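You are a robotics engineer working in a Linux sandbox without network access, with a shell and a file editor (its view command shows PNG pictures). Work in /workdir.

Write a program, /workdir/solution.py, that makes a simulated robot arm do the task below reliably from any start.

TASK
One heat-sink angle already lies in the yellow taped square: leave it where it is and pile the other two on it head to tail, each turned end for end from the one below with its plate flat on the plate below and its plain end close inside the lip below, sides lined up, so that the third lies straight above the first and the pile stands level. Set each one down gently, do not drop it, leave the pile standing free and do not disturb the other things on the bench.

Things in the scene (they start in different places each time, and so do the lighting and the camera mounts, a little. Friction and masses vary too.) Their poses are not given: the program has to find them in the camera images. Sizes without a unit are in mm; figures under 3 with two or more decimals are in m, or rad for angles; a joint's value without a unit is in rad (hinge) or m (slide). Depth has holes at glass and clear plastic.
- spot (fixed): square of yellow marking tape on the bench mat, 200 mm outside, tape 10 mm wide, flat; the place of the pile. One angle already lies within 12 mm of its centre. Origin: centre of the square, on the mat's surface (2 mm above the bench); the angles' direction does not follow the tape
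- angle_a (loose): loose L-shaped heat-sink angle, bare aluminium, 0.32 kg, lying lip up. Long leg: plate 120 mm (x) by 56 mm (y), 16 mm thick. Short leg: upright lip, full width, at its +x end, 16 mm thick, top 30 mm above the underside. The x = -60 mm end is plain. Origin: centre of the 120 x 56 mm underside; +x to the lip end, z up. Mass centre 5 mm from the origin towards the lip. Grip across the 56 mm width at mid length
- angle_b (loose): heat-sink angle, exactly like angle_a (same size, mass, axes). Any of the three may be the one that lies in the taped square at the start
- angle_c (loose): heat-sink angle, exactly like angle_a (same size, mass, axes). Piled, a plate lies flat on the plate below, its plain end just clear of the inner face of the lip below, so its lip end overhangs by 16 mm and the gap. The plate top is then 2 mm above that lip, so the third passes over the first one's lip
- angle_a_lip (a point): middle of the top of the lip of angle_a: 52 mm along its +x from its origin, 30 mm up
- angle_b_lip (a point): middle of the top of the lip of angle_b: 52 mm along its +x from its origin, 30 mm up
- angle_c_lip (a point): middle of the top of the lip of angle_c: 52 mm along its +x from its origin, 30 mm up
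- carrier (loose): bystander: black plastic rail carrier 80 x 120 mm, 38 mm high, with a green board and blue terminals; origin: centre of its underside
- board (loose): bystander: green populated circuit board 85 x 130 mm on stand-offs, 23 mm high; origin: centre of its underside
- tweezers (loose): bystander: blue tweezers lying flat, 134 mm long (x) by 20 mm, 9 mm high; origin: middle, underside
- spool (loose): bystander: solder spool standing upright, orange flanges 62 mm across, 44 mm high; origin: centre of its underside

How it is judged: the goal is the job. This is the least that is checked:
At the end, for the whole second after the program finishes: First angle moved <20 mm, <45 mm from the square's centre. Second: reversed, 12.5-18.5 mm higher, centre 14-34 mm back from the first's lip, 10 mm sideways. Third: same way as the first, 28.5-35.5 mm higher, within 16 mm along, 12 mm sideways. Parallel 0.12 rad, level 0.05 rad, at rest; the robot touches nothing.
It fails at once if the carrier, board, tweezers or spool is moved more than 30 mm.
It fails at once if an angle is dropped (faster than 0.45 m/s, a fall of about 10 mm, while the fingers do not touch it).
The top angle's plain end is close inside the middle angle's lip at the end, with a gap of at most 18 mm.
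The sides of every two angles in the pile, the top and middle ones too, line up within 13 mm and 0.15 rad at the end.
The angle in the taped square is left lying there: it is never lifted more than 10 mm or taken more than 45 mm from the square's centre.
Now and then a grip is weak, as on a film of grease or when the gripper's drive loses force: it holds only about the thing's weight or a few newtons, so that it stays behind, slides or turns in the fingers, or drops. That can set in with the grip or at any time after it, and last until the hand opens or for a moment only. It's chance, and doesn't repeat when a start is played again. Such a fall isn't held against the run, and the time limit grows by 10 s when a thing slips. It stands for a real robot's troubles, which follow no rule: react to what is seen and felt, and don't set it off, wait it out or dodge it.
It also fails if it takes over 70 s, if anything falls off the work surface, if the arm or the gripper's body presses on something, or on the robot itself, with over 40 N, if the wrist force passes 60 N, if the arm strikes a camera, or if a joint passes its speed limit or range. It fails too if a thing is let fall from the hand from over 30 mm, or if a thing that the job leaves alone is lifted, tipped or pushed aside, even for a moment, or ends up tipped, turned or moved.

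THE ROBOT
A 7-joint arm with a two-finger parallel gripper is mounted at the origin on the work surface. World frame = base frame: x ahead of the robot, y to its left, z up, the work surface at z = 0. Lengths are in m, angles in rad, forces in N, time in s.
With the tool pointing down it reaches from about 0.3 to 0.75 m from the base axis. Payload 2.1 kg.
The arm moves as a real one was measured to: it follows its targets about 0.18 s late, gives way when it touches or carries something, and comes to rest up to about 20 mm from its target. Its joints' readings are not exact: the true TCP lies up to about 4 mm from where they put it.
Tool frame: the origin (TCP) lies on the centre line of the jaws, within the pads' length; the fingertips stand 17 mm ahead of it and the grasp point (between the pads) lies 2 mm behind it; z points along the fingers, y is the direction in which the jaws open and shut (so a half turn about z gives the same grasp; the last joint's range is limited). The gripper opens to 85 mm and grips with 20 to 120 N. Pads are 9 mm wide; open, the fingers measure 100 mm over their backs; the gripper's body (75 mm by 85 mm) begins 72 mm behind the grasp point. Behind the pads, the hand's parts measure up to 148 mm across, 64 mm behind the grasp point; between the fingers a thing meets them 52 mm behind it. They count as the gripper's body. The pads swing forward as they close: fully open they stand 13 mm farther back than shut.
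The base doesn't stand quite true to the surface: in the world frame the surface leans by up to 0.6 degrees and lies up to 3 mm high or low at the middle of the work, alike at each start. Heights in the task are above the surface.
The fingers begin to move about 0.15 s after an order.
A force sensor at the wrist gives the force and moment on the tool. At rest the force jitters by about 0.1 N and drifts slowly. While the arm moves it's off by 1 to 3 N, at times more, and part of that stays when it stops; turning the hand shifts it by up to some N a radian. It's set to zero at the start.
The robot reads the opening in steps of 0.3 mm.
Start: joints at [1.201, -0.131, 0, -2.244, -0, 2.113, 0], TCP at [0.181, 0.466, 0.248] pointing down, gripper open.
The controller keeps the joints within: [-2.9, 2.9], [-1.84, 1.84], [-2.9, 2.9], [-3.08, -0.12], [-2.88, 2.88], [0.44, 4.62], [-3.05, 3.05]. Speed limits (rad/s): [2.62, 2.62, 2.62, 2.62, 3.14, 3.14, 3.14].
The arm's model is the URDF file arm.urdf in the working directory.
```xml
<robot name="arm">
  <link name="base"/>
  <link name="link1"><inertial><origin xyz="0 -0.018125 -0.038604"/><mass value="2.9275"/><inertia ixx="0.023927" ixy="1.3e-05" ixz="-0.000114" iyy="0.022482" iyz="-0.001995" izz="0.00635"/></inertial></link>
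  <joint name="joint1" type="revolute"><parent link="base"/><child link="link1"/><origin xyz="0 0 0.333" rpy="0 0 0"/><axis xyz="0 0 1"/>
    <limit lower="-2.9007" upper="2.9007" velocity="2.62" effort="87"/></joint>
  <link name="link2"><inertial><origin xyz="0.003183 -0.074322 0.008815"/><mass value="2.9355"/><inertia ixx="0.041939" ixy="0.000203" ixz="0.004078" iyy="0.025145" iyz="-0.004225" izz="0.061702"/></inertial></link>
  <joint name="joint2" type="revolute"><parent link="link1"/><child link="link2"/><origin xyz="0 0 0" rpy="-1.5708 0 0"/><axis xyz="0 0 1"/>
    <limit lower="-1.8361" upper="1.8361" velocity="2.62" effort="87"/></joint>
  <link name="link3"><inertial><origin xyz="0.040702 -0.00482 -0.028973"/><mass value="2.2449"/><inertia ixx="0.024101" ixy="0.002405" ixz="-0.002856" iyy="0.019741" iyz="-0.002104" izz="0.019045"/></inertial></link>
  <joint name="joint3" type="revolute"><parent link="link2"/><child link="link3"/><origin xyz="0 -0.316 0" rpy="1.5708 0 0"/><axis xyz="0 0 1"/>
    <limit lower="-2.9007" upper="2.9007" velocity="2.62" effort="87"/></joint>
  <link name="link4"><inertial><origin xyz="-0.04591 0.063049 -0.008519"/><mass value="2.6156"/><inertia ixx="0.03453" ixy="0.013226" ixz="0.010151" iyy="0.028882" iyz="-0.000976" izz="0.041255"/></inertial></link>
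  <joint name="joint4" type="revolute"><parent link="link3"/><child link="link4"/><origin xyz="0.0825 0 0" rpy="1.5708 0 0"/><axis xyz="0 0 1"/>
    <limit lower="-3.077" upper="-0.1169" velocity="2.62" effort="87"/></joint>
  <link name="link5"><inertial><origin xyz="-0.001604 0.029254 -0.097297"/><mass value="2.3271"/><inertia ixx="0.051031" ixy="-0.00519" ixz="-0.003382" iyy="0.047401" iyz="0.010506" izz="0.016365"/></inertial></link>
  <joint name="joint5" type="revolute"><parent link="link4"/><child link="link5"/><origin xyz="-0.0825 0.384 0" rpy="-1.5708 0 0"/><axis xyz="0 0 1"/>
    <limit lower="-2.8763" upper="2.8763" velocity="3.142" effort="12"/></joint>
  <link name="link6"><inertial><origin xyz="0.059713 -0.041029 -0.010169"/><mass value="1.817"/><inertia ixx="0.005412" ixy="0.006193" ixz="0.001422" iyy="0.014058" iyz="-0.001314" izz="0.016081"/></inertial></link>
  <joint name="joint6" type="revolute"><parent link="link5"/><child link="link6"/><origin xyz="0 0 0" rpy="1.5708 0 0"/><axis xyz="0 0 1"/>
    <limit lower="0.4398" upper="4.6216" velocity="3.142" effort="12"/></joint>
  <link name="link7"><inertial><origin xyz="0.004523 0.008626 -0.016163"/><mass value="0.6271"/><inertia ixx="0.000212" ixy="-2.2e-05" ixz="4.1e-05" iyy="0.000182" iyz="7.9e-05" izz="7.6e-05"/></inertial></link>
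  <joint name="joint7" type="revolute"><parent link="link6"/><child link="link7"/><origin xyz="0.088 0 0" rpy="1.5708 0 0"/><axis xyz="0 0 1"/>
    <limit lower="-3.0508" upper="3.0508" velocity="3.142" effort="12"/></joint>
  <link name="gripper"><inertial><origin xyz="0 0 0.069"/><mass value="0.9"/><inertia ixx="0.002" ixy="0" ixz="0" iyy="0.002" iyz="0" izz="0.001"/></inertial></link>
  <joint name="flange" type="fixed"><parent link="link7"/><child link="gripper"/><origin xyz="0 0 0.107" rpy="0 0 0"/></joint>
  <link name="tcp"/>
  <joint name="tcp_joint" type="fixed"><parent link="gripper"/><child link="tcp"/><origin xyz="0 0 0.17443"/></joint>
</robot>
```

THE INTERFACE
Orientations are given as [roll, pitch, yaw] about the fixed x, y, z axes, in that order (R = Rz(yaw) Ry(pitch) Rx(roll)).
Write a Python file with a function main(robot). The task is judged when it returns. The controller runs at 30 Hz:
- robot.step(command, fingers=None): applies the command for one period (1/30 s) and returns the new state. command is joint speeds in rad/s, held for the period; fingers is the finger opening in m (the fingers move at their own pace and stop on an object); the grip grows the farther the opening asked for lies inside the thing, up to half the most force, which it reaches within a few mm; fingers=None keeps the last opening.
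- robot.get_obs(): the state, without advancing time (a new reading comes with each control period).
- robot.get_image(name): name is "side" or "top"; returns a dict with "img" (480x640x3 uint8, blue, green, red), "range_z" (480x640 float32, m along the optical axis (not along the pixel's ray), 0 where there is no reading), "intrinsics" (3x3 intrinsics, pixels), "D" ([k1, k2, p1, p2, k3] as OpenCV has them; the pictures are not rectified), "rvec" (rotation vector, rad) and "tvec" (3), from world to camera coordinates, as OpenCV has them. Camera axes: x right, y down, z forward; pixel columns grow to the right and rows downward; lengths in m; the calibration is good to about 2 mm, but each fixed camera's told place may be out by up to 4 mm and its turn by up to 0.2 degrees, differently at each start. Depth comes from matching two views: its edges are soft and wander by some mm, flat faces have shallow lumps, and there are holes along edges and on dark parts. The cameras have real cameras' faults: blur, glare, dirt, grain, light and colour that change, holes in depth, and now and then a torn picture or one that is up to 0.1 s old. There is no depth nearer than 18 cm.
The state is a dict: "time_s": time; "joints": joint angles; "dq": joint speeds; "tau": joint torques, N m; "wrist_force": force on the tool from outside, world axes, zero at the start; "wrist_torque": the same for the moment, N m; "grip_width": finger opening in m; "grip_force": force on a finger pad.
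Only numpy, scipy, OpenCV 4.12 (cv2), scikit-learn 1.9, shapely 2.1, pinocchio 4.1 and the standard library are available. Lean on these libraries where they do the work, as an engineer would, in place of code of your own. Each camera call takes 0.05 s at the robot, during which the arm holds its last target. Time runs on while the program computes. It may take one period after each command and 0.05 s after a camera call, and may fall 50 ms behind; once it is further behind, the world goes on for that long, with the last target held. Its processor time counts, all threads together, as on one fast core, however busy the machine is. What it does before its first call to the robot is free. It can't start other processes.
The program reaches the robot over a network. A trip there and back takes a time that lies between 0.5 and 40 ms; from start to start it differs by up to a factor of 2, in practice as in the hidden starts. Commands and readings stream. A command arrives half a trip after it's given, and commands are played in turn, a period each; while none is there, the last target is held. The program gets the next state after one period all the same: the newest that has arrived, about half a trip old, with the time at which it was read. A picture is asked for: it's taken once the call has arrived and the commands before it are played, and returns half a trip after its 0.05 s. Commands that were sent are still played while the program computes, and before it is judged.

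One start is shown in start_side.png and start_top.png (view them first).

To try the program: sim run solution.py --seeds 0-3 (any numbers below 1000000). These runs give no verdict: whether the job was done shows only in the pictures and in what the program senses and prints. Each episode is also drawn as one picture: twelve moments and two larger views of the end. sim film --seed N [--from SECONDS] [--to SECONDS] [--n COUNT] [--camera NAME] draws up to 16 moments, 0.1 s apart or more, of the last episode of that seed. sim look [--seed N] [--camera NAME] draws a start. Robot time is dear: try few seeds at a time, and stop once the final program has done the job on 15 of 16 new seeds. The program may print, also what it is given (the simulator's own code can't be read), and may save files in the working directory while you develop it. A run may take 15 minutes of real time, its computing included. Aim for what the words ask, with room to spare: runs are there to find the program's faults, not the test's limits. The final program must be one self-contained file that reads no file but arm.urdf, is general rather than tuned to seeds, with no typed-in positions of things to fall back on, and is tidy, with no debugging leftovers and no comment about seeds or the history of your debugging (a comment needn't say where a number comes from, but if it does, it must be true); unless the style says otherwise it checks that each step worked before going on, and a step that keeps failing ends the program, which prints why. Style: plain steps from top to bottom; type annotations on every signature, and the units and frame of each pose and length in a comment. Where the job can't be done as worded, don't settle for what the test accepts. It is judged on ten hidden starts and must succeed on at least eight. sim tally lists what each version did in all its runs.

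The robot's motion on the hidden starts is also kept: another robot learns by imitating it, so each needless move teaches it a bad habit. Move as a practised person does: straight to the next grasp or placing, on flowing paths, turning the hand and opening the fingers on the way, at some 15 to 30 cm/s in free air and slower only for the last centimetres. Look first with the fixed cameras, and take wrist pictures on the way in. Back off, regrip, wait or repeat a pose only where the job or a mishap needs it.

View /workdir/start_side.png

View /workdir/start_top.png

```bash
cd /workdir; ls -la; sim --help; cat arm.urdf | head -5; nproc; which python python3; python3 -c "import cv2, pinocchio; print(cv2.__version__)"
```

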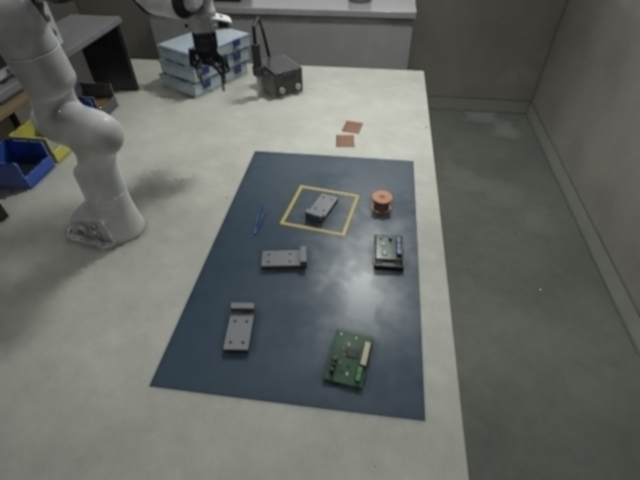

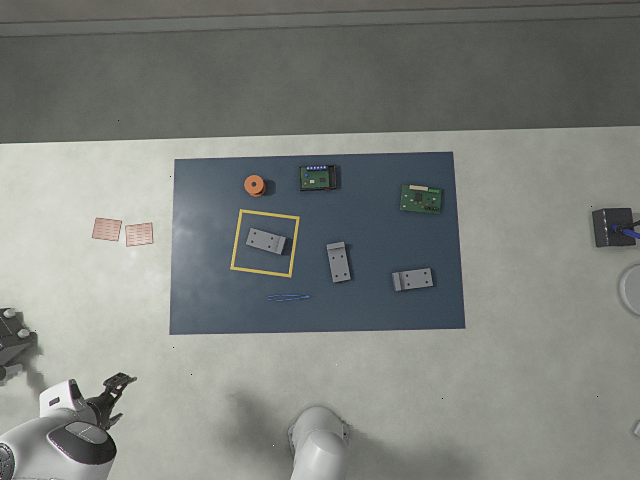

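```text
total 720
drwxr-xr-x  3 agent agent   4096 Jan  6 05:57 .
drwxr-xr-x 23 root  root    4096 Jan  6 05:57 ..
-rw-r--r--  1 agent agent   3549 Jan  1  1970 arm.urdf
drwxr-xr-x  2 agent agent   4096 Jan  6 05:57 pics
-rw-r--r--  1 agent agent 280623 Jan  1  1970 start_side.png
-rw-r--r--  1 agent agent 437083 Jan  1  1970 start_top.png
usage: sim [-h] {run,look,film,tally} ...

positional arguments:
  {run,look,film,tally}

options:
  -h, --help            show this help message and exit
<robot name="arm">
  <link name="base"/>
  <link name="link1"><inertial><origin xyz="0 -0.018125 -0.038604"/><mass value="2.9275"/><inertia ixx="0.023927" ixy="1.3e-05" ixz="-0.000114" iyy="0.022482" iyz="-0.001995" izz="0.00635"/></inertial></link>
  <joint name="joint1" type="revolute"><parent link="base"/><child link="link1"/><origin xyz="0 0 0.333" rpy="0 0 0"/><axis xyz="0 0 1"/>
    <limit lower="-2.9007" upper="2.9007" velocity="2.62" effort="87"/></joint>
4
/bin/python
/bin/python3
4.12.0
```

```bash
cd /workdir; sim run --help; sim look --help; sim film --help; ls pics; mkdir -p data
cat > cap.py <<'E'
import numpy as np, pickle, time, os
def main(robot):
    o=robot.get_obs(); print(o)
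    d={'obs':o,'top':[],'side':[]}
    for i in range(4):
        for n in ('top','side'):
            d[n].append(robot.get_image(n))
    print(robot.get_obs()['time_s'])
    k=len(os.listdir('/workdir/data'))
    pickle.dump(d,open('/workdir/data/c%d_%d.pkl'%(k,int(abs(d['top'][0]['tvec'].ravel()[0])*1e6)),'wb'))
    for n in ('top','side'): print({k:v for k,v in d[n][0].items() if k not in('img','range_z')})
E
time sim run cap.py --seeds 0-7; ls data pics
```

```text
usage: sim run [-h] [--seeds SEEDS] [--film] program

positional arguments:
  program

options:
  -h, --help     show this help message and exit
  --seeds SEEDS
  --film
usage: sim look [-h] [--seed SEED] [--camera CAMERA]

options:
  -h, --help       show this help message and exit
  --seed SEED
  --camera CAMERA
usage: sim film [-h] [--seed SEED] [--from START] [--to STOP] [--n N]
                [--camera CAMERA]

options:
  -h, --help       show this help message and exit
  --seed SEED
  --from START
  --to STOP
  --n N
  --camera CAMERA
seed 0: ran (1.74 s)
  peaks (forces smoothed over 0.04 s; joint_speed as a share of its limit): {'wrist_N': 0.03, 'joint_speed': 0.0}
  printed:
    {'time_s': 0.0, 'joints': array([ 1.20097644e+00, -1.27226068e-01,  4.53748528e-05, -2.24387696e+00,
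           -7.40654958e-08,  2.11249641e+00,  4.49126246e-05]), 'dq': array([-8.51392691e-04, -6.04577510e-05, -3.56151613e-04,  7.55797664e-04,
            5.97092257e-04,  9.56953376e-04,  2.29162963e-04]), 'tau': array([  0.08256152, -26.94012176,   0.02996958,  23.59131922,
             0.68514215,   2.51817372,   0.06267179]), 'wrist_force': array([0., 0., 0.]), 'wrist_torque': array([-0.00328486, -0.00212477, -0.00494095]), 'grip_force': 0.0, 'grip_width': 0.085365}
    0.4417
    {'intrinsics': array([[366.35,   0.  , 321.98],
           [  0.  , 366.46, 233.03],
           [  0.  ,   0.  ,   1.  ]]), 'D': array([-0.0326 ,  0.03686, -0.00016, -0.00024, -0.01284]), 'rvec': array([ 2.14144913, -2.15270511,  0.17251397]), 'tvec': array([-0.03209041,  0.60342553,  1.10119785])}
    {'intrinsics': array([[426.16,   0.  , 319.5 ],
           [  0.  , 426.16, 239.5 ],
           [  0.  ,   0.  ,   1.  ]]), 'D': array([-0.05,  0.06,  0.  ,  0.  ,  0.  ]), 'rvec': array([ 2.29951494,  0.19102085, -0.07168584]), 'tvec': array([-0.59223902, -0.05273596,  1.26409178])}
seed 1: ran (1.77 s)
  peaks (forces smoothed over 0.04 s; joint_speed as a share of its limit): {'wrist_N': 0.03, 'joint_speed': 0.0}
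  printed:
    {'time_s': 0.0, 'joints': array([ 1.20100511e+00, -1.27199793e-01,  5.39152636e-06, -2.24390550e+00,
            8.02495116e-06,  2.11257225e+00, -1.17563818e-05]), 'dq': array([-0.00073673,  0.00023075,  0.00113987,  0.00143415,  0.00069552,
            0.00036175,  0.00045381]), 'tau': array([  0.08789649, -26.90042452,   0.0490535 ,  23.63857434,
             0.72050395,   2.53342024,   0.06205024]), 'wrist_force': array([0., 0., 0.]), 'wrist_torque': array([ 0.00487578, -0.01115555,  0.00330048]), 'grip_force': 0.0, 'grip_width': 0.085365}
    0.4667
    {'intrinsics': array([[366.35,   0.  , 321.98],
           [  0.  , 366.46, 233.03],
           [  0.  ,   0.  ,   1.  ]]), 'D': array([-0.0326 ,  0.03686, -0.00016, -0.00024, -0.01284]), 'rvec': array([ 2.11960692, -2.16175133,  0.17765489]), 'tvec': array([-0.01096978,  0.60180294,  1.12073831])}
    {'intrinsics': array([[426.16,   0.  , 319.5 ],
           [  0.  , 426.16, 239.5 ],
           [  0.  ,   0.  ,   1.  ]]), 'D': array([-0.05,  0.06,  0.  ,  0.  ,  0.  ]), 'rvec': array([ 2.31438815,  0.15044513, -0.0919536 ]), 'tvec': array([-0.59275334, -0.02476418,  1.26361694])}
seed 2: ran (1.74 s)
  peaks (forces smoothed over 0.04 s; joint_speed as a share of its limit): {'wrist_N': 0.03, 'joint_speed': 0.0}
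  printed:
    {'time_s': 0.0, 'joints': array([ 1.20104370e+00, -1.27198812e-01,  2.38311243e-05, -2.24387963e+00,
           -2.31676829e-05,  2.11259525e+00,  7.35067926e-06]), 'dq': array([ 4.21540761e-04,  5.43607337e-04,  7.63165228e-04,  1.84142653e-04,
            5.98722833e-04, -3.83442573e-05,  2.11424941e-04]), 'tau': array([ 8.18453670e-02, -2.69368621e+01, -1.02771723e-02,  2.35908862e+01,
            6.96017631e-01,  2.52086792e+00,  1.97329450e-02]), 'wrist_force': array([0., 0., 0.]), 'wrist_torque': array([ 0.00122795,  0.00640628, -0.0034891 ]), 'grip_force': 0.0, 'grip_width': 0.085365}
    0.4417
    {'intrinsics': array([[366.35,   0.  , 321.98],
           [  0.  , 366.46, 233.03],
           [  0.  ,   0.  ,   1.  ]]), 'D': array([-0.0326 ,  0.03686, -0.00016, -0.00024, -0.01284]), 'rvec': array([ 2.17498607, -2.13750528,  0.20247343]), 'tvec': array([-0.0441367 ,  0.60476938,  1.12505529])}
    {'intrinsics': array([[426.16,   0.  , 319.5 ],
           [  0.  , 426.16, 239.5 ],
           [  0.  ,   0.  ,   1.  ]]), 'D': array([-0.05,  0.06,  0.  ,  0.  ,  0.  ]), 'rvec': array([ 2.34016876,  0.18426362, -0.06110208]), 'tvec': array([-0.60144751, -0.0628194 ,  1.26796454])}
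seed 3: ran (1.75 s)
  peaks (forces smoothed over 0.04 s; joint_speed as a share of its limit): {'wrist_N': 0.03, 'joint_speed': 0.0}
  printed:
    {'time_s': 0.0, 'joints': array([ 1.20101589e+00, -1.27203970e-01, -4.80463329e-06, -2.24388289e+00,
            4.66121771e-05,  2.11255714e+00,  1.63912509e-05]), 'dq': array([ 1.22360074e-05,  6.98364615e-04,  1.38507835e-04,  3.66712675e-04,
            2.18827609e-04, -7.10550482e-04,  1.09168430e-04]), 'tau': array([ 1.22148416e-01, -2.69199100e+01,  1.04483206e-02,  2.35546326e+01,
            6.94985575e-01,  2.54390919e+00,  7.03352212e-02]), 'wrist_force': array([0., 0., 0.]), 'wrist_torque': array([-0.00324504, -0.00451119, -0.0068984 ]), 'grip_force': 0.0, 'grip_width': 0.085365}
    0.45
    {'intrinsics': array([[366.35,   0.  , 321.98],
           [  0.  , 366.46, 233.03],
           [  0.  ,   0.  ,   1.  ]]), 'D': array([-0.0326 ,  0.03686, -0.00016, -0.00024, -0.01284]), 'rvec': array([ 2.18027662, -2.13047393,  0.13149711]), 'tvec': array([-0.0215056 ,  0.58491961,  1.14281693])}
    {'intrinsics': array([[426.16,   0.  , 319.5 ],
           [  0.  , 426.16, 239.5 ],
           [  0.  ,   0.  ,   1.  ]]), 'D': array([-0.05,  0.06,  0.  ,  0.  ,  0.  ]), 'rvec': array([ 2.30958712,  0.18710199, -0.07070638]), 'tvec': array([-0.57779998, -0.0464466 ,  1.2440643 ])}
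seed 4: ran (1.76 s)
  peaks (forces smoothed over 0.04 s; joint_speed as a share of its limit): {'wrist_N': 0.03, 'joint_speed': 0.0}
  printed:
    {'time_s': 0.0, 'joints': array([ 1.20101186e+00, -1.27198586e-01,  1.57351114e-05, -2.24385990e+00,
            1.40055699e-05,  2.11255518e+00, -4.58249925e-05]), 'dq': array([-2.93976882e-04, -8.39187021e-05, -6.67355413e-05,  9.40729108e-04,
            5.19565153e-04, -3.90518026e-04,  1.07135350e-04]), 'tau': array([ 9.60914119e-02, -2.69689893e+01, -4.05834004e-03,  2.35981662e+01,
            6.76926807e-01,  2.57312853e+00,  1.01162930e-02]), 'wrist_force': array([0., 0., 0.]), 'wrist_torque': array([ 0.0128132 , -0.00920298,  0.01375991]), 'grip_force': 0.0, 'grip_width': 0.085365}
    0.4583
    {'intrinsics': array([[366.35,   0.  , 321.98],
           [  0.  , 366.46, 233.03],
           [  0.  ,   0.  ,   1.  ]]), 'D': array([-0.0326 ,  0.03686, -0.00016, -0.00024, -0.01284]), 'rvec': array([ 2.14695873, -2.11987682,  0.16481119]), 'tvec': array([-0.02444533,  0.60492438,  1.1239887 ])}
    {'intrinsics': array([[426.16,   0.  , 319.5 ],
           [  0.  , 426.16, 239.5 ],
           [  0.  ,   0.  ,   1.  ]]), 'D': array([-0.05,  0.06,  0.  ,  0.  ,  0.  ]), 'rvec': array([ 2.30135855,  0.2378458 , -0.10058686]), 'tvec': array([-0.55716741, -0.06127246,  1.31449961])}
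seed 5: ran (1.76 s)
  peaks (forces smoothed over 0.04 s; joint_speed as a share of its limit): {'wrist_N': 0.03, 'joint_speed': 0.0}
  printed:
    {'time_s': 0.0, 'joints': array([ 1.20101805e+00, -1.27228986e-01,  8.28020546e-06, -2.24392661e+00,
            1.94519559e-05,  2.11251916e+00, -5.45085969e-05]), 'dq': array([-0.00045187, -0.00043079,  0.0005317 ,  0.00074357,  0.00056446,
           -0.00122241, -0.00034749]), 'tau': array([  0.11264903, -26.97863103,   0.03232481,  23.53636019,
             0.66976335,   2.51100917,   0.07887163]), 'wrist_force': array([0., 0., 0.]), 'wrist_torque': array([-0.00108286,  0.00289848,  0.0046463 ]), 'grip_force': 0.0, 'grip_width': 0.085365}
    0.4583
    {'intrinsics': array([[366.35,   0.  , 321.98],
           [  0.  , 366.46, 233.03],
           [  0.  ,   0.  ,   1.  ]]), 'D': array([-0.0326 ,  0.03686, -0.00016, -0.00024, -0.01284]), 'rvec': array([ 2.14250303, -2.17071598,  0.18479783]), 'tvec': array([-0.02371   ,  0.5941679 ,  1.11855587])}
    {'intrinsics': array([[426.16,   0.  , 319.5 ],
           [  0.  , 426.16, 239.5 ],
           [  0.  ,   0.  ,   1.  ]]), 'D': array([-0.05,  0.06,  0.  ,  0.  ,  0.  ]), 'rvec': array([ 2.30504852,  0.14422585, -0.08732529]), 'tvec': array([-0.58349338, -0.00883726,  1.26394847])}
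seed 6: ran (1.77 s)
  peaks (forces smoothed over 0.04 s; joint_speed as a share of its limit): {'wrist_N': 0.03, 'joint_speed': 0.0}
  printed:
    {'time_s': 0.0, 'joints': array([ 1.20097386e+00, -1.27233695e-01,  7.24464984e-06, -2.24389519e+00,
           -3.26957188e-05,  2.11259030e+00, -4.90300217e-06]), 'dq': array([-1.55705781e-05, -1.45303707e-04,  4.30252576e-05,  9.98729195e-04,
            3.78423466e-04, -4.38424887e-04,  1.81393584e-04]), 'tau': array([  0.1297566 , -26.90248161,   0.03166373,  23.59844053,
             0.65222215,   2.54121619,   0.0343344 ]), 'wrist_force': array([0., 0., 0.]), 'wrist_torque': array([0.00563709, 0.0020514 , 0.00261452]), 'grip_force': 0.0, 'grip_width': 0.085365}
    0.4667
    {'intrinsics': array([[366.35,   0.  , 321.98],
           [  0.  , 366.46, 233.03],
           [  0.  ,   0.  ,   1.  ]]), 'D': array([-0.0326 ,  0.03686, -0.00016, -0.00024, -0.01284]), 'rvec': array([ 2.16921605, -2.14232839,  0.15349617]), 'tvec': array([-0.04439437,  0.60760902,  1.12335553])}
    {'intrinsics': array([[426.16,   0.  , 319.5 ],
           [  0.  , 426.16, 239.5 ],
           [  0.  ,   0.  ,   1.  ]]), 'D': array([-0.05,  0.06,  0.  ,  0.  ,  0.  ]), 'rvec': array([ 2.28943778,  0.23666664, -0.07274463]), 'tvec': array([-0.57181716, -0.05654848,  1.28218878])}
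seed 7: ran (1.75 s)
  peaks (forces smoothed over 0.04 s; joint_speed as a share of its limit): {'wrist_N': 0.03, 'joint_speed': 0.0}
  printed:
    {'time_s': 0.0, 'joints': array([ 1.20098437e+00, -1.27197608e-01,  1.13587110e-06, -2.24393762e+00,
            1.42366910e-05,  2.11252844e+00, -6.41002594e-06]), 'dq': array([-3.17673484e-05,  3.33120228e-04,  9.36736205e-04,  3.06407763e-04,
            5.07779264e-04,  7.33235387e-05, -1.86502937e-04]), 'tau': array([  0.16401632, -26.96438838,  -0.03435891,  23.63517615,
             0.67400804,   2.47549514,   0.06558945]), 'wrist_force': array([0., 0., 0.]), 'wrist_torque': array([-0.00688105,  0.00460813,  0.01248373]), 'grip_force': 0.0, 'grip_width': 0.085365}
    0.45
    {'intrinsics': array([[366.35,   0.  , 321.98],
           [  0.  , 366.46, 233.03],
           [  0.  ,   0.  ,   1.  ]]), 'D': array([-0.0326 ,  0.03686, -0.00016, -0.00024, -0.01284]), 'rvec': array([ 2.16338515, -2.10310476,  0.16480041]), 'tvec': array([-0.02809397,  0.59793956,  1.10401264])}
    {'intrinsics': array([[426.16,   0.  , 319.5 ],
           [  0.  , 426.16, 239.5 ],
           [  0.  ,   0.  ,   1.  ]]), 'D': array([-0.05,  0.06,  0.  ,  0.  ,  0.  ]), 'rvec': array([ 2.3126532 ,  0.14618193, -0.09210367]), 'tvec': array([-0.57433725, -0.02869197,  1.27885623])}
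8 run
data:
c0_44136.pkl
c1_21505.pkl
c2_32090.pkl
c3_10969.pkl
c4_23710.pkl
c5_44394.pkl
c6_24445.pkl
c7_28093.pkl

pics:

real	0m23.554s
user	0m0.040s
sys	0m0.012s
```

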